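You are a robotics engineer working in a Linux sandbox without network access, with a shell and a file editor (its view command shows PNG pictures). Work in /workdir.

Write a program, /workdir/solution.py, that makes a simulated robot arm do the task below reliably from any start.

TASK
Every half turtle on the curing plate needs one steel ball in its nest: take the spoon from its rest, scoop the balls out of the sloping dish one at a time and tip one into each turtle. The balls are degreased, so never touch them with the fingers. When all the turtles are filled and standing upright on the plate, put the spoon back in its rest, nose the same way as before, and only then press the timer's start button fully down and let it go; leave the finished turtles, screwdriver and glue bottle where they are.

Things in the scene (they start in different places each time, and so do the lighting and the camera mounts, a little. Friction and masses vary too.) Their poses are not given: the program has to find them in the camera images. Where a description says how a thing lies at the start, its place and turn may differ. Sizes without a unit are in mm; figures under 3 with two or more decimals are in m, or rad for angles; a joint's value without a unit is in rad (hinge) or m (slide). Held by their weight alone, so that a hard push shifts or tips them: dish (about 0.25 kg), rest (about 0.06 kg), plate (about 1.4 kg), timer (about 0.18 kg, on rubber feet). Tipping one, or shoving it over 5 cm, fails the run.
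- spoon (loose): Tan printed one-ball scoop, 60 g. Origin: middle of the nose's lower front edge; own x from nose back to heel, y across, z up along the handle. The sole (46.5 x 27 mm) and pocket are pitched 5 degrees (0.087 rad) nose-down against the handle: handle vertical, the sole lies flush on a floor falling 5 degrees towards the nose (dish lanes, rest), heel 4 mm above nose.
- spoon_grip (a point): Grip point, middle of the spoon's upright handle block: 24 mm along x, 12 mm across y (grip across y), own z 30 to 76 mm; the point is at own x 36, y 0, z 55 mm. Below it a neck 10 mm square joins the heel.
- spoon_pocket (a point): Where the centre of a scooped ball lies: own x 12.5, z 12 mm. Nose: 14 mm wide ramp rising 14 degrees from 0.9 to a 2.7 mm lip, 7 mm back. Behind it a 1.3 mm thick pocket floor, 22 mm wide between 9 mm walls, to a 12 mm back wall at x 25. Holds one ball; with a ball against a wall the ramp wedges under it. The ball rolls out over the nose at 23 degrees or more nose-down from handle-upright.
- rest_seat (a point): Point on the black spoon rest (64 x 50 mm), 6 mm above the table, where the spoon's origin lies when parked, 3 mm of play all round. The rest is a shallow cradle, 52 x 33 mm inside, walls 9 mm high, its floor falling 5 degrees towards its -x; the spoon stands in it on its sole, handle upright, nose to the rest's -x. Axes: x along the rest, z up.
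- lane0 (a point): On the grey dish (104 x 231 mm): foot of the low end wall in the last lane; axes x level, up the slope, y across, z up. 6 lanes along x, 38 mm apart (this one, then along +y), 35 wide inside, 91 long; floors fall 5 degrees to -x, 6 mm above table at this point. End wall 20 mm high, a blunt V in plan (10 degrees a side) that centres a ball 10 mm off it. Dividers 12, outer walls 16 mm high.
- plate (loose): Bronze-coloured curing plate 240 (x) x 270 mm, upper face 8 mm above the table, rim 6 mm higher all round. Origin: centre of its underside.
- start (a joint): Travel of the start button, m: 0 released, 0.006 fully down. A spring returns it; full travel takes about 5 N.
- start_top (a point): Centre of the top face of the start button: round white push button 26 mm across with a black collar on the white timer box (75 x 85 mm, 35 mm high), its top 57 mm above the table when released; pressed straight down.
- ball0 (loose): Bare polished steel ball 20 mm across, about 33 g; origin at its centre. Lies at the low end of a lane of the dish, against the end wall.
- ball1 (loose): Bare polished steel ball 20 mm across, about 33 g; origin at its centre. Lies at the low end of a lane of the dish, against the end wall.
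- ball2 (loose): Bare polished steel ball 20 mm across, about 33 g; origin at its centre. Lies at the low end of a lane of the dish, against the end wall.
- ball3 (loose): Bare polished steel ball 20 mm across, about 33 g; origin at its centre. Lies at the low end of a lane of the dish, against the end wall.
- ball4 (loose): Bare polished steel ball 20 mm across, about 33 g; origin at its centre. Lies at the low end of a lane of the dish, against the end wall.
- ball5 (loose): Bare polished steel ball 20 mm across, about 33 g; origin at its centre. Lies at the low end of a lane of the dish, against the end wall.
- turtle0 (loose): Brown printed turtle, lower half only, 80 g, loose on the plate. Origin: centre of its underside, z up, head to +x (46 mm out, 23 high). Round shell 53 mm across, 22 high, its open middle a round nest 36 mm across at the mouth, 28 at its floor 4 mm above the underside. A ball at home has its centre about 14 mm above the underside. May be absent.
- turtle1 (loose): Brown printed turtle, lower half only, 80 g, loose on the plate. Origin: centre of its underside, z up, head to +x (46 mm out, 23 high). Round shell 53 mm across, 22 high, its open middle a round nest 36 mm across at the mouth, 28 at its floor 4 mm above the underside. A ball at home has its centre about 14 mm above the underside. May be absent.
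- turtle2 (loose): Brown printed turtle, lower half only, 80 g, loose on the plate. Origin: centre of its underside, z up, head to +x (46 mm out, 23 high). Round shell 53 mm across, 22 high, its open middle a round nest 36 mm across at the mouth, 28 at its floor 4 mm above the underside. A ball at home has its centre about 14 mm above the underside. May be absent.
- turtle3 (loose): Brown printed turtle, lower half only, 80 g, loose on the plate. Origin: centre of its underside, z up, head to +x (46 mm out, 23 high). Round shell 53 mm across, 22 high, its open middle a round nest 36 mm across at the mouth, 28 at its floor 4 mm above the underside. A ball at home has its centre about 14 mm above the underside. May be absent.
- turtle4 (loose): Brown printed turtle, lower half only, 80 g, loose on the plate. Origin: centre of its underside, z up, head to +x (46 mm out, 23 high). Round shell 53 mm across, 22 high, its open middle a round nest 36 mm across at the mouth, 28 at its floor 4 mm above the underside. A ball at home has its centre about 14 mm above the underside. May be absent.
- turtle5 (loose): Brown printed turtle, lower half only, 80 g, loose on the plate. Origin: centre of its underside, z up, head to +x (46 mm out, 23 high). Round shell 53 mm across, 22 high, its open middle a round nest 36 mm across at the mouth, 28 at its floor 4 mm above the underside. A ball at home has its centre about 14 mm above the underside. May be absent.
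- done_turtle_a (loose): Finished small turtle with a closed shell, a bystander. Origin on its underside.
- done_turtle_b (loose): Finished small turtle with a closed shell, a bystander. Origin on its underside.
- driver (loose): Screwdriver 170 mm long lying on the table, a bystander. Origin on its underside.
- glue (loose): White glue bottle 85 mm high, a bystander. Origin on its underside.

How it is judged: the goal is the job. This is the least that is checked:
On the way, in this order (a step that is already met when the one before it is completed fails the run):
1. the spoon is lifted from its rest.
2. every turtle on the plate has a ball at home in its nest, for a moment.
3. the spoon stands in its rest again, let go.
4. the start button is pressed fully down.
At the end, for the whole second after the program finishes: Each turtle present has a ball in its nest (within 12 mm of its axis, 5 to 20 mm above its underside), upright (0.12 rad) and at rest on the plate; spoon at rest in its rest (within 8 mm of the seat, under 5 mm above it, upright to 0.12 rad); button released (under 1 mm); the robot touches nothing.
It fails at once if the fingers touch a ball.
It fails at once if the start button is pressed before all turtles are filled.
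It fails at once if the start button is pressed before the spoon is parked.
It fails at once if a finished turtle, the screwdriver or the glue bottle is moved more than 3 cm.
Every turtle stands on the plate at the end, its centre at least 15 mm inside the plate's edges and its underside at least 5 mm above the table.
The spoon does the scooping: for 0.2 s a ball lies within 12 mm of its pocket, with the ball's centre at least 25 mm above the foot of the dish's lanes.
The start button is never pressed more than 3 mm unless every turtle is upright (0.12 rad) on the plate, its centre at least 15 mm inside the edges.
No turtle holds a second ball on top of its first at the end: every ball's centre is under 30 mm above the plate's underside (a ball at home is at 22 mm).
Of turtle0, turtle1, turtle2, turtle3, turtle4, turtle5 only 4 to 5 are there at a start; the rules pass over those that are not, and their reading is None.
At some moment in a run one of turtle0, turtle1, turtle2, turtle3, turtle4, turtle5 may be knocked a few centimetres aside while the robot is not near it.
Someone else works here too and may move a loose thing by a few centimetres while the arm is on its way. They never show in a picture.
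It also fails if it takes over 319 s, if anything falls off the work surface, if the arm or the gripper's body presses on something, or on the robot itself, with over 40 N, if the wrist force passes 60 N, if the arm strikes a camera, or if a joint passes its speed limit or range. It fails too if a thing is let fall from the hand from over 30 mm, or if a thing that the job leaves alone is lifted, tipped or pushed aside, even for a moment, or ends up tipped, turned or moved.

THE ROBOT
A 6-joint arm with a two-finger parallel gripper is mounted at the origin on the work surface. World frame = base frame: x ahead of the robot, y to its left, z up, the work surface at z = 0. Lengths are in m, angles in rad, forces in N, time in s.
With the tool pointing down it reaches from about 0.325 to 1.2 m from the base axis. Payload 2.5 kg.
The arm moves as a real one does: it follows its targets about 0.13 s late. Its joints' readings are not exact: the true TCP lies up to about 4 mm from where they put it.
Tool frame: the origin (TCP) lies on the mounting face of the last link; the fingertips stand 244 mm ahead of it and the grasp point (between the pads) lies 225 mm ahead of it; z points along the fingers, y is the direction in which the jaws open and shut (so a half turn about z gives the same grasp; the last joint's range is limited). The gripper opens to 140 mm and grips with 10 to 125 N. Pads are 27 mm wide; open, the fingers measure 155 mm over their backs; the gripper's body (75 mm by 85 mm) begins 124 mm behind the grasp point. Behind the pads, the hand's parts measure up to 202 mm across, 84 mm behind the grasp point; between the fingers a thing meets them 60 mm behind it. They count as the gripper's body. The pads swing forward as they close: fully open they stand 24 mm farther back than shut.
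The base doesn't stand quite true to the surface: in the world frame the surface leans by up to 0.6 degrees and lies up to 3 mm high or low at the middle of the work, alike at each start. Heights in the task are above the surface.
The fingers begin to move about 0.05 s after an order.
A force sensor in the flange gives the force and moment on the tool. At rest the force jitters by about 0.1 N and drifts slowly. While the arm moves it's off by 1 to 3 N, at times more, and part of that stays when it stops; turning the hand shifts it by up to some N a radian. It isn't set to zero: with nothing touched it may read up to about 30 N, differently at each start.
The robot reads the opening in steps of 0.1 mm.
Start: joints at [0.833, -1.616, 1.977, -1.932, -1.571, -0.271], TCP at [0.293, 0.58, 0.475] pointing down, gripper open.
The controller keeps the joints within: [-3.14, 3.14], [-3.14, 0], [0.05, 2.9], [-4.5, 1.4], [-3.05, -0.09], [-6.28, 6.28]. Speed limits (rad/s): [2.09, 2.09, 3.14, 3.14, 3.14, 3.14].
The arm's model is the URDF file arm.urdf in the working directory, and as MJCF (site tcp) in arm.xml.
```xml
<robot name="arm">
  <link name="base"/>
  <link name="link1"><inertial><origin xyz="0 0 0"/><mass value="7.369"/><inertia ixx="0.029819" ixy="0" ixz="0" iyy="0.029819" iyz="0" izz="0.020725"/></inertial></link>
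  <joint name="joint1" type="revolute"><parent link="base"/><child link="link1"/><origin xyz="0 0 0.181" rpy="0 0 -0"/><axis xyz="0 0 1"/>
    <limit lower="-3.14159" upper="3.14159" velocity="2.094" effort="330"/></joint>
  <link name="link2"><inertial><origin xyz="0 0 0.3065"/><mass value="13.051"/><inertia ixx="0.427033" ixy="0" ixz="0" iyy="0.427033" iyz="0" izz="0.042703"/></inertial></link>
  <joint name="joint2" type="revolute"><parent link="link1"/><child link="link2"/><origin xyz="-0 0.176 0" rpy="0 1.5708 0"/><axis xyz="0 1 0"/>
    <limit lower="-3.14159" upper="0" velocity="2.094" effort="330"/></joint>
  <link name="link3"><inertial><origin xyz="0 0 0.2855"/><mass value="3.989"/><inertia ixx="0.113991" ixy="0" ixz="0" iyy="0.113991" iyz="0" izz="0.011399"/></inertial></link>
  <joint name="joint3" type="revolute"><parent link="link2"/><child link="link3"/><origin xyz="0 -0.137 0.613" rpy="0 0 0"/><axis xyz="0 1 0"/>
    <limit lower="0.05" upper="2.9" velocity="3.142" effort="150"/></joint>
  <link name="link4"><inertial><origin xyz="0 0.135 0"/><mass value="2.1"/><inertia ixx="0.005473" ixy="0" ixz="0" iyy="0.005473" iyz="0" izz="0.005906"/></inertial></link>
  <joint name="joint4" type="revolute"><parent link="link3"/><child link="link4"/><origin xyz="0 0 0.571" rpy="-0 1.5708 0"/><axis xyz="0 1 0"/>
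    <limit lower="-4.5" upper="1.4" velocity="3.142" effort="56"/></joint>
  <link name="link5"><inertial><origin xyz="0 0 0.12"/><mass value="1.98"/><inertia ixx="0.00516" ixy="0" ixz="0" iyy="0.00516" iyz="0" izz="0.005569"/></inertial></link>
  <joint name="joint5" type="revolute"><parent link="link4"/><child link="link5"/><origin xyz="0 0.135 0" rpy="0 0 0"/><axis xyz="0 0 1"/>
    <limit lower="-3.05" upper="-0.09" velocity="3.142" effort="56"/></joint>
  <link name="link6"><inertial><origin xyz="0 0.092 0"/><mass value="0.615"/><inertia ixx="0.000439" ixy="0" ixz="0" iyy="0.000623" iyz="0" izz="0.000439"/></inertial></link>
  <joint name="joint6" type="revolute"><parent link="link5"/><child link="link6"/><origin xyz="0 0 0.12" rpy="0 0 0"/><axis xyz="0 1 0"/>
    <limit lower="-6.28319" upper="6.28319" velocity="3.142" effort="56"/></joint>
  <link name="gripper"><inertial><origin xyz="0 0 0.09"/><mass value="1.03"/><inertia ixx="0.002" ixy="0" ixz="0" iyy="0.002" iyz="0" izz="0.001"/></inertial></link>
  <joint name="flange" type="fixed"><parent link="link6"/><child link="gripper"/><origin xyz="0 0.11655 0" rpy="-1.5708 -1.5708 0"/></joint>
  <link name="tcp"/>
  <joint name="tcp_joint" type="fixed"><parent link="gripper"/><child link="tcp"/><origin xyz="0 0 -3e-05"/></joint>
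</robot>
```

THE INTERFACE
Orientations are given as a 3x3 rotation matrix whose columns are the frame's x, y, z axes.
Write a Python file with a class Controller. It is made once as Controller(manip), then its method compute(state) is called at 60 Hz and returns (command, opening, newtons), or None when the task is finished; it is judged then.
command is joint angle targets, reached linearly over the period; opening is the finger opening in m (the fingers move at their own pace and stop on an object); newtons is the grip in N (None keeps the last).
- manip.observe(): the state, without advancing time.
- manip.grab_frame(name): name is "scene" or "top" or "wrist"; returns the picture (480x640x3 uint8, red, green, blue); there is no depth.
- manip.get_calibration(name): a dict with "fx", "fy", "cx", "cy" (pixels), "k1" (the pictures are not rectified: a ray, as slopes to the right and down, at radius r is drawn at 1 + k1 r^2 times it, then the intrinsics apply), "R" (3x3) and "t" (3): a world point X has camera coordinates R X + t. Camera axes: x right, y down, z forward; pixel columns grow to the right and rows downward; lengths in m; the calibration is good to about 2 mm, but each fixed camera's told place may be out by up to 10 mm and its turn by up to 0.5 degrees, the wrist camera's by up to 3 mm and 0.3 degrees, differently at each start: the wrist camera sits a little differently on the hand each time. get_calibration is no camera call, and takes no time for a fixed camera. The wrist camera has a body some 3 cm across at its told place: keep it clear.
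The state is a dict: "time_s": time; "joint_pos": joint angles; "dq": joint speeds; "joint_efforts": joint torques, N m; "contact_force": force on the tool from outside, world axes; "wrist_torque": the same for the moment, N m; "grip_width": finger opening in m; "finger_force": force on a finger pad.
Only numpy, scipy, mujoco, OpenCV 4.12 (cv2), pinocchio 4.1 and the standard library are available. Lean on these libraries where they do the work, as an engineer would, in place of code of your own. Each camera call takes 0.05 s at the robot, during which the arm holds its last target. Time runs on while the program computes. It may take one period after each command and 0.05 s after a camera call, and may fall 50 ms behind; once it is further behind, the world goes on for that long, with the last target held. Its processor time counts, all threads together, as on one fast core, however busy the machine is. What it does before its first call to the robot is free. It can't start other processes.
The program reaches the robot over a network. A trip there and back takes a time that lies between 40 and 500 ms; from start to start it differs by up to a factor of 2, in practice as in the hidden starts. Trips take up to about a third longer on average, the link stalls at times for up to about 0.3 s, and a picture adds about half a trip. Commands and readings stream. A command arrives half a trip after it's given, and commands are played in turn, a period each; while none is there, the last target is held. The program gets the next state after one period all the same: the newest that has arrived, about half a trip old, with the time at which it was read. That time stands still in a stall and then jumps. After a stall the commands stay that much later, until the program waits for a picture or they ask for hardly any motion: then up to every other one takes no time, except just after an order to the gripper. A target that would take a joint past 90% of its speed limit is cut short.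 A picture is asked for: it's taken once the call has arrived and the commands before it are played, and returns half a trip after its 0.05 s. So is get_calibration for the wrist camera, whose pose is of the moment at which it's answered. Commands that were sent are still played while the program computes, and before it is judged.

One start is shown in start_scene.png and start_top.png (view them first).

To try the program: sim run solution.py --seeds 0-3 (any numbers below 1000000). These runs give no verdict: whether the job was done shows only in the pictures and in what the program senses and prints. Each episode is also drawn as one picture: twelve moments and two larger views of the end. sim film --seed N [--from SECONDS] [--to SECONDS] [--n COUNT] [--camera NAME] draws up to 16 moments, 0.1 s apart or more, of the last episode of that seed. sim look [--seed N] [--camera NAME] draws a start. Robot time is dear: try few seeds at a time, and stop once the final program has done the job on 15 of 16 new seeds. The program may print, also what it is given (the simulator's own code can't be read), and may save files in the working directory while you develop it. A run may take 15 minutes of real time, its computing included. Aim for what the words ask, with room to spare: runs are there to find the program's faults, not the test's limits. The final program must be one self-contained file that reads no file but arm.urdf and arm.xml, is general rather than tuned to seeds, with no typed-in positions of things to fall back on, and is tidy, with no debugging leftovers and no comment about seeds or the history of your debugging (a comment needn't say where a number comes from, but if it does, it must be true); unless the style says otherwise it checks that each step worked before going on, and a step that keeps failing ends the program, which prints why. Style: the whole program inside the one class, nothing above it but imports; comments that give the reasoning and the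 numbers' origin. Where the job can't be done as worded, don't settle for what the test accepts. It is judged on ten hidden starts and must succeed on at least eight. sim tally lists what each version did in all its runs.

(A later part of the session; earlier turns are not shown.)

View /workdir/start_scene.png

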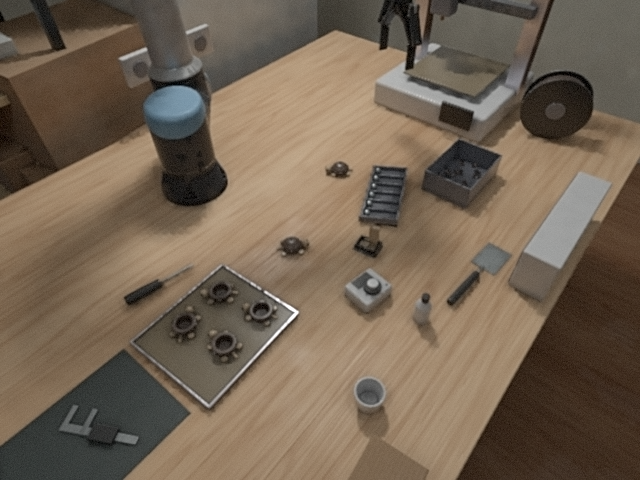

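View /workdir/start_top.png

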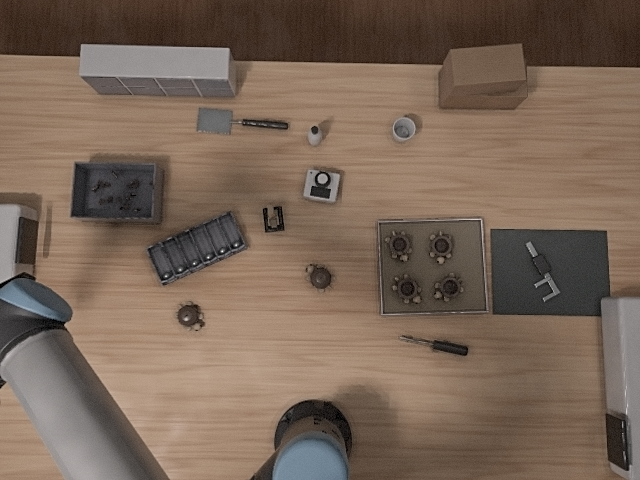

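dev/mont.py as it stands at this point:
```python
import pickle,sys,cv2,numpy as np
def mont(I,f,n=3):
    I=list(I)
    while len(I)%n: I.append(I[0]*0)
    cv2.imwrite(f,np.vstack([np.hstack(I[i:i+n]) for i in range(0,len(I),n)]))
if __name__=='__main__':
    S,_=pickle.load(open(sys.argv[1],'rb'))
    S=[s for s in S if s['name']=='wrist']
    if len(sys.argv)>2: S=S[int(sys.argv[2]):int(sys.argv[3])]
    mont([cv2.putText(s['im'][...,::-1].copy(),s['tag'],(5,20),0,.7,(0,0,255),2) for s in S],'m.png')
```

```bash
cd /workdir; cat > solution.py <<'E'
from types import SimpleNamespace

import cv2
import mujoco
import numpy as np
from scipy.optimize import least_squares
from scipy.spatial.transform import Rotation


class Controller:
    RATE = 60
    SLOPE = np.radians(5)
    NOSE_IN_TOOL = np.array([0.036, 0.0, 0.280])
    TIPS_IN_TOOL = np.array([0.0, 0.0, 0.244])
    POCKET = np.array([0.0125, 0.0, 0.012])
    LANE_PITCH = 0.038
    NEST_MOUTH = 0.022
    PLATE_FACE = 0.008
    TRAVEL_Z = 0.105
    CARRY_PITCH = np.radians(-8)
    GRIP_N = 80
    JAW_GAP = 0.045
    BRIGHT, WARM, GREEN = 0, 1, 2

    class Failure(Exception):
        """A step that keeps failing; it ends the program."""

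    def __init__(self, manip):
        cv2.setNumThreads(1)
        self.manip = manip
        self.arm = mujoco.MjModel.from_xml_path("arm.xml")
        self.arm_data = mujoco.MjData(self.arm)
        self.build_models()
        self.opening = 0.14
        self.holding = False
        self.steps = self.job()

    def compute(self, state):
        self.state = state
        try:
            next(self.steps)
        except StopIteration:
            return None
        except self.Failure as reason:
            print(f"Stopped at {state['time_s']:.0f} s: {reason}")
            return None
        return self.q, self.opening, self.GRIP_N

    # ------------------------------------------------------------------ the job

    def job(self):
        self.q = np.array(self.state["joint_pos"])
        self.nose = self.NOSE_IN_TOOL.copy()
        self.find_things()
        yield from self.take_spoon()
        yield from self.fill_turtles()
        yield from self.park_spoon()
        yield from self.press_start()
        print(f"Done at {self.state['time_s']:.0f} s.")

    def find_things(self):
        calibration = self.manip.get_calibration("wrist")
        position, axes = self.forward(self.q)
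        self.lens = calibration
        self.camera_axes = axes.T @ calibration["R"].T
        self.camera_place = axes.T @ (-calibration["R"].T @ calibration["t"] - position)
        self.goal = np.r_[position + axes @ self.nose, np.arctan2(-axes[1, 0], -axes[0, 0]), 0]
        view = self.make_view("top", self.manip.get_calibration("top"))
        middle = np.array([0.55, 0, 0, 0])
        for thing in (self.dish, self.rest, self.plate, self.timer):
            thing.pose, score = self.search(view, thing, middle, (0.25, 0.5), np.pi / 2, 0.0025)
            if score < 0.45:
                raise self.Failure(f"the top camera does not show the {thing.name}")

    def take_spoon(self):
        self.opening = self.JAW_GAP
        yield from self.calibrate_camera()
        for _ in range(3):
            view = yield from self.look_at(self.rest, 0.02, 0.075)
            spoon, support = self.fit(view, self.spoon, self.rest.pose, [0, 1, 3])
            if support < 0.5:
                continue
            yield from self.move(self.at(spoon, z=0.07))
            yield from self.move(self.at(spoon))
            self.opening = 0
            yield from self.wait_for_fingers()
            if abs(self.state["grip_width"] - 0.012) < 0.003:
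                self.holding = True
                yield from self.rise()
                if abs(self.state["grip_width"] - 0.012) > 0.003:
                    raise self.Failure("the spoon slipped out while it was lifted")
                self.rest.pattern = self.empty_rest_pattern
                return
            self.opening = self.JAW_GAP
            yield from self.wait_for_fingers()
            yield from self.rise()
        raise self.Failure("could not grip the spoon")

    def calibrate_camera(self):
        for _ in range(3):
            target = self.at(self.rest.pose, x=0.023)
            seen = []
            for turn in (-np.pi, 0):
                axis = np.r_[target[:2], 0, target[3] + turn]
                yield from self.move(self.at(axis, x=-self.nose[0], z=self.TRAVEL_Z))
                view = yield from self.look()
                if self.locate(view, self.rest):
                    seen.append(self.rest.pose[:3].copy())
            if len(seen) == 2 and np.linalg.norm(seen[0] - seen[1]) < 0.018:
                self.camera_place += self.forward(self.q)[1].T @ (seen[0] - seen[1]) / 2
                return
        raise self.Failure("the wrist camera does not find the spoon in its rest")

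    def fill_turtles(self):
        tries = np.zeros(6, int)
        self.touched = False
        loaded = False
        for _ in range(9):
            while not loaded:
                lane = int(np.argmin(tries // 2))
                if tries[lane] >= 4:
                    raise self.Failure("no more balls can be scooped")
                loaded = yield from self.scoop(lane)
                tries[lane] += 4 if loaded else 1
            empty = yield from self.survey()
            if empty:
                loaded = yield from self.pour(empty[0])
            if len(empty) <= 1 and not loaded:
                if not (yield from self.survey()):
                    return
        raise self.Failure("the turtles could not all be filled")

    def scoop(self, lane):
        y = lane * self.LANE_PITCH
        yield from self.look_at(self.dish, 0.075, self.TRAVEL_Z, y=y)
        nose_down = np.radians(1)
        floor = lambda x, lift=0: self.at(self.dish.pose, x, y, x * np.tan(self.SLOPE) + lift, nose_down)
        start = 0.029
        margin = 0.003 if self.touched else 0.009
        yield from self.move(floor(start, 0.035))
        yield from self.move(floor(start, margin))
        height = yield from self.touch(2 * margin + 0.002, 4)
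        if height is None:
            yield from self.rise()
            return False
        yield from self.move(np.r_[self.goal[:2], height + 0.0003, self.goal[3:]])
        view = yield from self.look()
        self.dish.pose, support = self.fit(view, self.dish, self.dish.pose, [0, 1, 2, 3])
        self.steer(self.nose + [0, 0, height - floor(start)[2]])
        self.touched = True
        spoon, support = self.fit(view, self.held_spoon, self.goal[:4], [0, 1], held=True)
        self.steer(self.nose + self.forward(self.q)[1].T @ (spoon[:3] - self.goal[:3]))
        bare = self.pocket_warmth(view)
        yield from self.move(floor(0.022, 0.0003), 0.02)
        yield from self.move(floor(0.0008, 0.0003), 0.025)
        yield from self.settle()
        yield from self.move(np.r_[floor(0.003, 0.008)[:4], self.CARRY_PITCH], 0.02)
        yield from self.move(np.r_[floor(0.010, 0.035)[:4], self.CARRY_PITCH])
        self.bare_pocket = bare
        loaded = self.has_ball((yield from self.look()))
        yield from self.rise()
        return loaded

    def pour_yaw(self):
        x, y = self.plate.pose[:2]
        return np.arctan2(y, x) + np.copysign(np.pi / 2, y)

    def survey(self):
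        for _ in range(3):
            yield from self.move(self.at(np.r_[self.plate.pose[:3], self.pour_yaw()], 0.12, 0, 0.27, self.CARRY_PITCH))
            view = yield from self.look()
            if self.locate(view, self.plate):
                turtles = self.find_turtles(view)
                if len(turtles) in (4, 5):
                    return [pose for pose in turtles if not self.is_filled(view, pose)]
        raise self.Failure("the plate with its four or five turtles is not to be seen")

    def pour(self, turtle):
        turtle = np.r_[turtle[:3], self.pour_yaw()]
        lookout = self.at(turtle, 0.04, 0, self.NEST_MOUTH + 0.02, self.CARRY_PITCH)
        yield from self.move(self.at(turtle, 0.04, 0, self.TRAVEL_Z, self.CARRY_PITCH), blend=lookout)
        view = yield from self.look()
        plate, support = self.fit(view, self.plate, self.plate.pose, [0, 1, 2, 3])
        turtle[2] = plate[2] + self.PLATE_FACE
        found, score = self.search(view, self.turtle, turtle, (0.012, 0.012), 0, 0.001)
        turtle, support = self.fit(view, self.turtle, found, [0, 1])
        if score > 0.5 and support > 0.5 and not self.is_filled(view, turtle) and self.has_ball(view):
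            yield from self.move(self.at(turtle, 0.009, 0, self.NEST_MOUTH + 0.006, np.radians(12)))
            yield from self.move(self.at(turtle, 0.009, 0, self.NEST_MOUTH + 0.001, np.radians(33)), turn_speed=0.5)
            yield from self.hold(0.4)
            yield from self.move(lookout)
            view = yield from self.look()
        loaded = self.has_ball(view)
        yield from self.rise()
        return loaded

    def park_spoon(self):
        for _ in range(3):
            yield from self.look_at(self.rest, 0.075, self.TRAVEL_Z)
            yield from self.move(self.at(self.rest.pose, z=0.035))
            yield from self.move(self.at(self.rest.pose, z=0.004 - (self.nose[2] - self.NOSE_IN_TOOL[2])))
            height = yield from self.touch(0.008, 4)
            if height is not None:
                break
            yield from self.rise()
        else:
            raise self.Failure("the spoon does not go into its rest")
        yield from self.move(np.r_[self.goal[:2], height + 0.0002, self.goal[3:]])
        yield from self.settle()
        self.opening = self.JAW_GAP
        yield from self.wait_for_fingers()
        self.holding = False
        self.steer(self.NOSE_IN_TOOL)
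        yield from self.move(self.at(self.goal[:4], z=0.07))
        self.rest.pattern = self.full_rest_pattern
        view = yield from self.look_at(self.rest, 0.02, 0.075)
        spoon, support = self.fit(view, self.spoon, self.rest.pose, [0, 1, 3])
        if support < 0.5 or np.linalg.norm(spoon[:2] - self.rest.pose[:2]) > 0.006:
            raise self.Failure("the spoon does not stand in its rest")

    def press_start(self):
        self.opening = 0
        for _ in range(3):
            view = yield from self.look_at(self.timer, 0.02, self.TRAVEL_Z - 0.02)
            self.steer(self.TIPS_IN_TOOL)
            yield from self.move(self.at(self.timer.pose, z=0.057 + 0.008))
            height = yield from self.touch(0.025, 10)
            yield from self.hold(0.3)
            yield from self.move(self.at(self.timer.pose, z=0.13))
            self.steer(self.NOSE_IN_TOOL)
            if height is not None:
                yield from self.settle()
                return
        raise self.Failure("the start button could not be pressed")

    # ------------------------------------------------------------------ motion

    def forward(self, q):
        self.arm_data.qpos[:] = q
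        mujoco.mj_kinematics(self.arm, self.arm_data)
        return self.arm_data.site_xpos[0].copy(), self.arm_data.site_xmat[0].reshape(3, 3).copy()

    def inverse(self, goal, q):
        axes = Rotation.from_euler("ZY", [goal[3], -goal[4]]).as_matrix() * [-1, 1, -1]
        position = goal[:3] - axes @ self.nose
        jacobian = np.zeros((6, 6))
        for _ in range(20):
            now, now_axes = self.forward(q)
            error = np.r_[position - now, Rotation.from_matrix(axes @ now_axes.T).as_rotvec()]
            if np.abs(error).max() < 1e-5:
                return q
            mujoco.mj_comPos(self.arm, self.arm_data)
            mujoco.mj_jacSite(self.arm, self.arm_data, jacobian[:3], jacobian[3:], 0)
            q = q + np.linalg.solve(jacobian, error)
        raise self.Failure(f"the point {goal[:3].round(3)} is out of reach")

    def steer(self, point):
        position, axes = self.forward(self.q)
        self.nose = np.array(point)
        self.goal = np.r_[position + axes @ self.nose, self.goal[3:]]

    def at(self, pose, x=0.0, y=0.0, z=0.0, pitch=0.0):
        return np.r_[self.place(pose, np.array([x, y, z])), pose[3], pitch]

    def move(self, goal, speed=0.45, turn_speed=1.0, blend=None):
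        start = self.goal
        step = goal - start
        distance = np.linalg.norm(step[:3])
        seconds = max(1.875 * distance / speed, 1.875 * abs(step[3]) / 1.9, 1.875 * abs(step[4]) / turn_speed,
                      np.sqrt(5.8 * (distance + 0.28 * abs(step[4])) / 1.0), 0.2)
        count = int(seconds * self.RATE)
        for u in np.arange(1, count + 1) / count:
            self.goal = start + step * u ** 3 * (10 - 15 * u + 6 * u * u)
            self.q = self.inverse(self.goal, self.q)
            yield
        if blend is not None:
            yield from self.move(blend)

    def rise(self):
        yield from self.move(np.r_[self.goal[:2], max(self.goal[2], self.TRAVEL_Z), self.goal[3:]])

    def hold(self, seconds):
        for _ in range(int(seconds * self.RATE)):
            yield

    def settle(self):
        for _ in range(2 * self.RATE):
            if np.abs(self.state["joint_pos"] - self.q).max() < 2e-4:
                return
            yield

    def wait_for_fingers(self):
        yield from self.hold(1.0)

    def touch(self, depth, newtons):
        yield from self.settle()
        samples = []
        for _ in range(10):
            samples.append(self.state["contact_force"][2])
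            yield
        zero = np.mean(samples)
        bottom = self.goal[2] - depth
        while self.goal[2] > bottom:
            self.goal = self.goal - [0, 0, 0.002 / self.RATE, 0, 0]
            self.q = self.inverse(self.goal, self.q)
            yield
            if self.state["contact_force"][2] - zero > newtons:
                position, axes = self.forward(self.state["joint_pos"])
                return (position + axes @ self.nose)[2]
        return None

    # ------------------------------------------------------------------ seeing

    def look(self):
        yield from self.settle()
        position, axes = self.forward(self.q)
        rotation = (axes @ self.camera_axes).T
        view = self.make_view("wrist", dict(self.lens, R=rotation, t=-rotation @ (position + axes @ self.camera_place)))
        row = self.project(view, position + axes @ [0.018, 0, self.TIPS_IN_TOOL[2]])[1]
        if self.state["grip_width"] < 0.03:
            view.clear[int(row):] = 0
        else:
            view.clear[int(row) + 25:] = 0
        view.open = view.clear.copy()
        if self.holding:
            corners = self.nose + [[0.005, -0.019, 0], [0.005, 0.019, 0], [-0.04, 0.021, -0.02], [-0.04, -0.021, -0.02]]
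            cv2.fillConvexPoly(view.clear, self.project(view, position + corners @ axes.T).astype(np.int32), 0)
        view.pocket = position + axes @ (self.nose + self.POCKET * [-1, 1, -1])
        return view

    def look_at(self, thing, behind, height, y=0.0):
        for _ in range(3):
            yield from self.move(self.at(thing.pose, behind, y, height))
            view = yield from self.look()
            if self.locate(view, thing):
                return view
        raise self.Failure(f"the wrist camera does not find the {thing.name}")

    def make_view(self, name, calibration):
        picture = self.manip.grab_frame(name)
        return SimpleNamespace(features=cv2.GaussianBlur(self.features(picture), (0, 0), 0.7),
                               clear=np.ones(picture.shape[:2], np.float32), **calibration)

    @staticmethod
    def features(picture):
        red, green, blue = cv2.split(picture.astype(np.float32))
        total = red + green + blue
        return cv2.merge([total / 450, 5 * (red - blue) / (total + 60), 12 * (2 * green - red - blue) / (total + 60)])

    @staticmethod
    def project(view, points):
        ray = points @ view.R.T + view.t
        slope = ray[..., :2] / ray[..., 2:]
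        slope = slope * (1 + view.k1 * (slope ** 2).sum(-1, keepdims=True))
        return slope * [view.fx, view.fy] + [view.cx, view.cy]

    @staticmethod
    def place(pose, points):
        c, s = np.cos(pose[3]), np.sin(pose[3])
        return points @ np.array([[c, s, 0], [-s, c, 0], [0, 0, 1]]) + pose[:3]

    @staticmethod
    def sample(image, pixels):
        return cv2.remap(image, pixels.astype(np.float32), None, cv2.INTER_LINEAR)

    @staticmethod
    def grid(xs, ys, z):
        x, y = np.meshgrid(xs, ys)
        return np.dstack([x, y, np.full_like(x, z)])

    def match(self, view, thing, guess, reach, cell):
        pattern = thing.pattern
        template = cv2.resize(pattern.features, None, fx=0.0005 / cell, fy=0.0005 / cell, interpolation=cv2.INTER_AREA)
        nx, ny = (int(r / cell) for r in reach)
        xs, ys = (corner + (np.arange(-n, size + n) + 0.5) * cell
                  for corner, n, size in zip(pattern.corner, (nx, ny), template.shape[1::-1]))
        pixels = self.project(view, self.place(guess, self.grid(xs, ys, pattern.z)))
        plan = self.sample(view.features, pixels)
        clear = self.sample(view.clear, pixels) > 0.99
        if not clear.any():
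            return np.zeros((1, 1)), guess[None, None, :3]
        plan[~clear] = np.median(plan[clear][::7], axis=0)
        scores = cv2.matchTemplate(plan, template, cv2.TM_CCOEFF_NORMED)
        return scores, self.place(guess, self.grid(np.arange(-nx, nx + 1) * cell, np.arange(-ny, ny + 1) * cell, 0))

    def search(self, view, thing, guess, reach, swing, cell):
        best = guess, -1
        for turn in np.linspace(-swing, swing, 2 * int(swing / np.radians(4)) + 1):
            c, s = abs(np.cos(turn)), abs(np.sin(turn))
            turned = (c * reach[0] + s * reach[1], s * reach[0] + c * reach[1])
            scores, places = self.match(view, thing, guess + [0, 0, 0, turn], turned, cell)
            peak = np.unravel_index(scores.argmax(), scores.shape)
            if scores[peak] > best[1]:
                best = np.r_[places[peak], guess[3] + turn], scores[peak]
        return best

    def fit(self, view, thing, pose, free, held=False):
        pose = pose.copy()
        points, along, channel = thing.edges[:, :3], thing.edges[:, 3:6], thing.edges[:, 6].astype(int)
        index = np.arange(len(points))
        for reach in thing.reaches:
            pixels = self.project(view, self.place(pose, points))
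            tangent = self.project(view, self.place(pose, points + 0.001 * along)) - pixels
            normal = tangent[:, ::-1] * [1, -1] / np.linalg.norm(tangent, axis=1, keepdims=True)
            offsets = np.arange(-reach - 1, reach + 1.1, 0.5)
            lines = pixels[:, None] + offsets[:, None] * normal[:, None]
            visible = self.sample(view.open if held else view.clear, lines).min(1) > 0.99
            profile = self.sample(view.features, lines)[index, :, channel]
            rise = profile[:, 2:] - profile[:, :-2]
            peak = rise[:, 1:-1].argmax(1) + 1
            before, top, after = (rise[index, peak + k] for k in (-1, 0, 1))
            good = visible & (top > 0.02) & (top >= before) & (top >= after)
            if good.sum() < 12:
                return pose, 0.0
            shift = offsets[peak + 1] + 0.25 * (after - before) / np.maximum(2 * top - before - after, 1e-6)
            found = pixels + shift[:, None] * normal
            start = pose[free]

            def misses(change):
                pose[free] = start + change / 1000
                miss = ((self.project(view, self.place(pose, points[good])) - found[good]) * normal[good]).sum(1)
                return np.r_[miss, 0.03 * change]

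            miss = misses(least_squares(misses, np.zeros(len(free)), loss="cauchy", f_scale=reach / 4, ftol=1e-4).x)
        return pose, (np.abs(miss[:-len(free)]) < 1).sum() / visible.sum()

    def locate(self, view, thing):
        pose, score = self.search(view, thing, thing.pose, (0.06, 0.06), np.radians(21), 0.0015)
        pose, support = self.fit(view, thing, pose, thing.free)
        if score < 0.4 or support < 0.45:
            return False
        thing.pose = pose
        return True

    def find_turtles(self, view):
        face = self.plate.pose + [0, 0, self.PLATE_FACE, 0]
        scores, places = self.match(view, self.turtle, face, (0.105, 0.12), 0.0015)
        turtles = []
        while scores.max() > 0.5:
            row, column = np.unravel_index(scores.argmax(), scores.shape)
            pose, support = self.fit(view, self.turtle, np.r_[places[row, column], 0], [0, 1])
            if support > 0.5:
                turtles.append(pose)
            cv2.circle(scores, (int(column), int(row)), 30, 0, -1)
        return turtles

    def disc(self, view, centre, inner, outer):
        steps = np.linspace(-outer, outer, 25)
        points = self.grid(steps, steps, 0)
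        radius = np.linalg.norm(points, axis=2)
        return self.sample(view.features, self.project(view, centre + points))[(radius >= inner) & (radius <= outer)]

    def pocket_warmth(self, view):
        return np.median(self.disc(view, view.pocket, 0, 0.006)[:, self.WARM])

    def has_ball(self, view):
        return self.pocket_warmth(view) < 0.65 * self.bare_pocket

    def is_filled(self, view, turtle):
        nest = self.disc(view, turtle[:3] + [0, 0, 0.014], 0, 0.011)
        rim = self.disc(view, turtle[:3] + [0, 0, self.NEST_MOUTH], 0.019, 0.023)
        return np.percentile(nest[:, self.BRIGHT], 95) > np.median(rim[:, self.BRIGHT])

    # ------------------------------------------------------------------ models

    @staticmethod
    def line(a, b, channel, spacing=3):
        a, b = np.array(a, float), np.array(b, float)
        length = np.linalg.norm(b - a)
        count = max(int(length / spacing), 2)
        points = a + np.outer((np.arange(count) + 0.5) / count, b - a)
        return np.c_[points / 1000, np.tile(np.r_[(b - a) / length, channel], (count, 1))]

    @staticmethod
    def ring(radius, z, sense, channel):
        angle = np.linspace(0, 2 * np.pi, 48, endpoint=False)
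        c, s, one = np.cos(angle), np.sin(angle), np.ones(48)
        return np.c_[radius * c / 1000, radius * s / 1000, z * one / 1000, -sense * s, sense * c, 0 * one, channel * one]

    @staticmethod
    def mirrored(edges):
        edges = np.vstack(edges)
        return np.vstack([edges, edges * [1, -1, 1, -1, 1, -1, 1]])

    def paint(self, window, z, ground, shapes):
        x0, x1, y0, y1 = window
        x, y = np.meshgrid(np.arange(x0, x1, 0.5) + 0.25, np.arange(y0, y1, 0.5) + 0.25)
        picture = np.full(x.shape + (3,), ground)
        for colour, *size in shapes:
            if len(size) == 4:
                picture[(x > size[0]) & (x < size[1]) & (y > size[2]) & (y < size[3])] = colour
            else:
                picture[np.hypot(x - size[0], y - size[1]) < size[2]] = colour
        return SimpleNamespace(features=self.features(picture), corner=(x0 / 1000, y0 / 1000), z=z / 1000)

    def build_models(self):
        line, ring, bright, warm = self.line, self.ring, self.BRIGHT, self.WARM
        wood, tan, black, white = (215, 180, 142), (187, 157, 127), (70, 62, 56), (205, 200, 188)
        grey, light_grey, dark_grey = (115, 111, 111), (150, 145, 142), (80, 77, 76)
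        bronze, shell, nest = (155, 135, 108), (130, 106, 94), (85, 68, 59)

        edges, shapes = [], [(light_grey, -8, 96, -20.5, 210.5)]
        for lane in range(6):
            y = 38 * lane
            shapes += [(grey, -8, 91, y - 17.5, y + 17.5), (light_grey, -4, 0, y - 17.5, y + 17.5),
                       (dark_grey, 0, 14, y - 17.5, y + 17.5)]
            high, low = (16 if lane == 5 else 12), (16 if lane == 0 else 12)
            edges += [line((8, y + 17.5, high), (86, y + 17.5, high), bright, 4),
                      line((86, y - 17.5, low), (8, y - 17.5, low), bright, 4),
                      line((0.35, y + 2, 20), (2.8, y + 16, 20), bright, 1.5),
                      line((2.8, y - 16, 20), (0.35, y - 2, 20), bright, 1.5)]
        edges = np.vstack(edges)
        pitched = Rotation.from_euler("y", -self.SLOPE)
        edges[:, :3] = pitched.apply(edges[:, :3])
        self.dish = SimpleNamespace(name="dish", edges=edges, free=[0, 1, 2, 3], reaches=(6, 3, 2, 2), base=0.006,
                                    pattern=self.paint((-20, 108, -33, 223), 12, wood, shapes))

        window, cradle = (-19, 65, -35, 35), [(black, -9, 55, -25, 25)]
        self.empty_rest_pattern = self.paint(window, 3, wood, cradle)
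        self.full_rest_pattern = self.paint(window, 3, wood, cradle + [(tan, 0, 55, -7, 7), (tan, 7, 46.5, -13.5, 13.5)])
        edges = self.mirrored([line((-7, 25, -2), (52, 25, -2), bright, 2), line((-9, 0, -2), (-9, 23, -2), bright, 2)])
        self.rest = SimpleNamespace(name="spoon rest", edges=edges, free=[0, 1, 3], reaches=(5, 3, 2), base=0.006,
                                    pattern=self.full_rest_pattern)

        outline = [((0, 6, 0.9), (0, 0, 0.9)), ((5, 7, 2.6), (1, 7, 1.2)), ((26, 13.5, 11.3), (8, 13.5, 9.7))]
        self.spoon = SimpleNamespace(edges=self.mirrored([line(a, b, bright, 1) for a, b in outline]), reaches=(4, 2, 2))
        self.held_spoon = SimpleNamespace(edges=self.mirrored([line(a, b, bright, 1) for a, b in outline]), reaches=(4, 2, 2))

        edges = self.mirrored([line((-112, 131, 14), (112, 131, 14), bright, 6),
                               line((116, 127, 14), (116, 0, 14), bright, 6),
                               line((-116, 0, 14), (-116, 127, 14), bright, 6)])
        self.plate = SimpleNamespace(name="plate", edges=edges, free=[0, 1, 2, 3], reaches=(7, 4, 2, 2), base=0,
                                     pattern=self.paint((-135, 135, -150, 150), 14, wood, [
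                                         (white, -120, 120, -135, 135), (nest, -116, 116, -131, 131),
                                         (bronze, -113, 113, -128, 128)]))

        self.turtle = SimpleNamespace(edges=ring(18, 22, -1, bright), reaches=(4, 2, 2),
                                      pattern=self.paint((-30, 30, -30, 30), 22, bronze, [(shell, 0, 0, 25), (nest, 0, 0, 18)]))

        self.timer = SimpleNamespace(name="timer", edges=ring(13, 57, 1, bright), free=[0, 1], reaches=(5, 3, 2), base=0,
                                     pattern=self.paint((-62, 30, -51, 51), 42, wood, [
                                         (white, -53.5, 21.5, -42.5, 42.5), (black, -47, -21, -25, 25),
                                         (black, 0, 0, 20), (white, 0, 0, 13)]))
E
sed -i 's/        middle = np.array(\[0.55, 0, 0, 0\])\n//' solution.py
python - <<'E'
s=open('solution.py').read()
s=s.replace("        middle = np.array([0.55, 0, 0, 0])\n","").replace("            thing.pose, score = self.search(view, thing, middle,","            middle = np.array([0.55, 0, thing.base, 0])\n            thing.pose, score = self.search(view, thing, middle,")
open('solution.py','w').write(s)
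E
cat > dev/off.py <<'E'
import sys,pickle,cv2,numpy as np,time
sys.path.insert(0,'/workdir'); sys.path.insert(0,'/workdir/dev')
from solution import Controller
from mont import mont
np.set_printoptions(precision=4,suppress=True,linewidth=170)
class M:
    def grab_frame(s,n): return s.im
m=M(); C=Controller(m)
def view(im,k,row=None):
    m.im=im; v=C.make_view('x',k); v.im=im
    if row: v.clear[row:]=0
    v.open=v.clear.copy(); return v
def draw(v,items,size=600,pad=15):
    P=np.vstack([C.project(v,C.place(p,t.edges[:,:3])) for t,p in items]); Q=P[(P>0).all(1)&(P<[640,480]).all(1)]
    c=(Q.min(0)+Q.max(0))/2; r=(Q.max(0)-Q.min(0)).max()/2+pad; z=size/2/r
    A=np.array([[z,0,size/2-z*c[0]],[0,z,size/2-z*c[1]]]); im=cv2.warpAffine(v.im[...,::-1].copy(),A,(size,size),flags=cv2.INTER_CUBIC)
    for p in P@A[:,:2].T+A[:,2]: cv2.circle(im,tuple((p*16).round().astype(int).tolist()),16,(0,255,0),-1,cv2.LINE_AA,4)
    return im
E
cat > dev/t1.py <<'E'
from off import *
S,L=pickle.load(open('d/p1.pk','rb')); D={s['tag']:s for s in S}
out=[]
for f in [f'pics/look_{i}.png' for i in (8,7,6,5,4,3,2,10)]+[None]:
    im=cv2.imread(f)[...,::-1].copy() if f else D['top']['im']
    v=view(im,D['top']['k']); t=time.time(); r=[]
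    for th in (C.dish,C.rest,C.plate,C.timer):
        th.pose,sc=C.search(v,th,np.array([.55,0,th.base,0]),(.25,.5),np.pi/2,.0025); r.append((round(float(sc),2),round(th.pose[3],2)))
    print(np.array(r).ravel(),time.time()-t); out.append(draw(v,[(t,t.pose) for t in (C.dish,C.rest,C.plate,C.timer)],400))
out=[cv2.resize(cv2.vconcat([cv2.hconcat(out[i:i+3]) for i in (0,3,6)]),(1200,1200))]; cv2.imwrite('m2.png',out[0]); out=[]
for th,tags in ((C.dish,['dish_hi','dish','sp']),(C.rest,['sp','sp180','sp_40']),(C.plate,['plate_hi','plate']),(C.timer,['timer'])):
    for tag in tags:
        v=view(D[tag]['im'],D[tag]['k'],275 if th is C.rest else 252); t=time.time()
        p,sc=C.search(v,th,th.pose,(.06,.06),.37,.0015); p2,su=C.fit(v,th,p,th.free); print(tag,p,sc,p2,su,time.time()-t); it=[(th,p2)]
        if th is C.rest: sp,su=C.fit(v,C.spoon,p2,[0,1,3]); print('  spoon',sp-p2,su); it.append((C.spoon,sp))
        if th is C.plate:
            th.pose=p2; it+=[(C.turtle,t) for t in C.find_turtles(v)]; print([(t[1],C.is_filled(v,t[1])) for t in it[1:]])
        out.append(draw(v,it))
mont(out,'m.png')
E
python dev/t1.py
```

View /workdir/m.png

View /workdir/m2.png

```text
[ 0.62 -0.14  0.68 -0.29  0.41 -0.07  0.78  0.07] 46.30037474632263
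[ 0.62  0.14  0.75 -0.21  0.4   0.07  0.78  0.21] 45.92297434806824
[ 0.64 -0.29  0.72 -0.36  0.52 -0.07  0.78 -0.36] 45.32536482810974
[ 0.71  0.    0.76 -0.07  0.36 -0.14  0.79 -0.07] 49.14727187156677
[ 0.72  0.    0.74 -0.07  0.41 -0.14  0.78 -0.21] 48.13991689682007
[ 0.63  0.14  0.72 -0.14  0.35 -0.07  0.79  0.07] 46.9775276184082
[ 0.73  0.    0.69  0.    0.35 -0.14  0.8   0.14] 47.82516694068909
[ 0.69  0.07  0.66 -0.29  0.35  0.14  0.81  0.  ] 48.12827730178833
[ 0.72  0.57  0.71  0.    0.33 -0.07  0.78 -0.29] 46.28304934501648
dish_hi [0.5371 0.1386 0.006  0.4972] 0.74251 [0.5455 0.1415 0.0049 0.5314] 0.975975975975976 0.9125781059265137
dish [0.5423 0.1377 0.006  0.5712] 0.5271978 [0.5379 0.1362 0.0037 0.5315] 0.822463768115942 0.7521734237670898
sp [0.5403 0.1455 0.006  0.4972] 0.66847724 [ 0.5407  0.1489 -0.0094  0.5278] 0.4107142857142857 0.7580831050872803
sp [ 0.6047  0.0856  0.006  -0.148 ] 0.80217934 [ 0.6048  0.0853  0.006  -0.1091] 1.0 0.39449453353881836
  spoon [ 0.0026 -0.0004  0.     -0.0038] 0.9107142857142857
sp180 [ 0.6009  0.0869  0.006  -0.074 ] 0.768093 [ 0.6005  0.0881  0.006  -0.1059] 0.9875 0.4323561191558838
  spoon [ 0.0007 -0.0003  0.     -0.0003] 1.0
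sp_40 [ 0.6047  0.0856  0.006  -0.148 ] 0.79031605 [ 0.6048  0.0854  0.006  -0.1094] 0.9875 0.394270658493042
  spoon [ 0.0028 -0.0004  0.     -0.0004] 0.9107142857142857
plate_hi [ 0.5198 -0.2975  0.      0.0026] 0.3004513 [ 0.5198 -0.2995 -0.0018 -0.0311] 1.0 0.987861156463623
[(array([ 0.4672, -0.3775,  0.0062,  0.    ]), np.False_), (array([ 0.4738, -0.2913,  0.0062,  0.    ]), np.False_)]
plate [ 0.5198 -0.2995 -0.0018 -0.0311] 0.35593987 [ 0.5191 -0.2997 -0.0021 -0.0312] 1.0 1.1253070831298828
[(array([ 0.4667, -0.3778,  0.0059,  0.    ]), np.False_), (array([ 0.473 , -0.2916,  0.0059,  0.    ]), np.False_)]
timer [ 0.5584 -0.0301  0.     -0.2856] 0.7470456 [ 0.5551 -0.0284  0.     -0.2856] 0.8529411764705882 0.568455696105957
```

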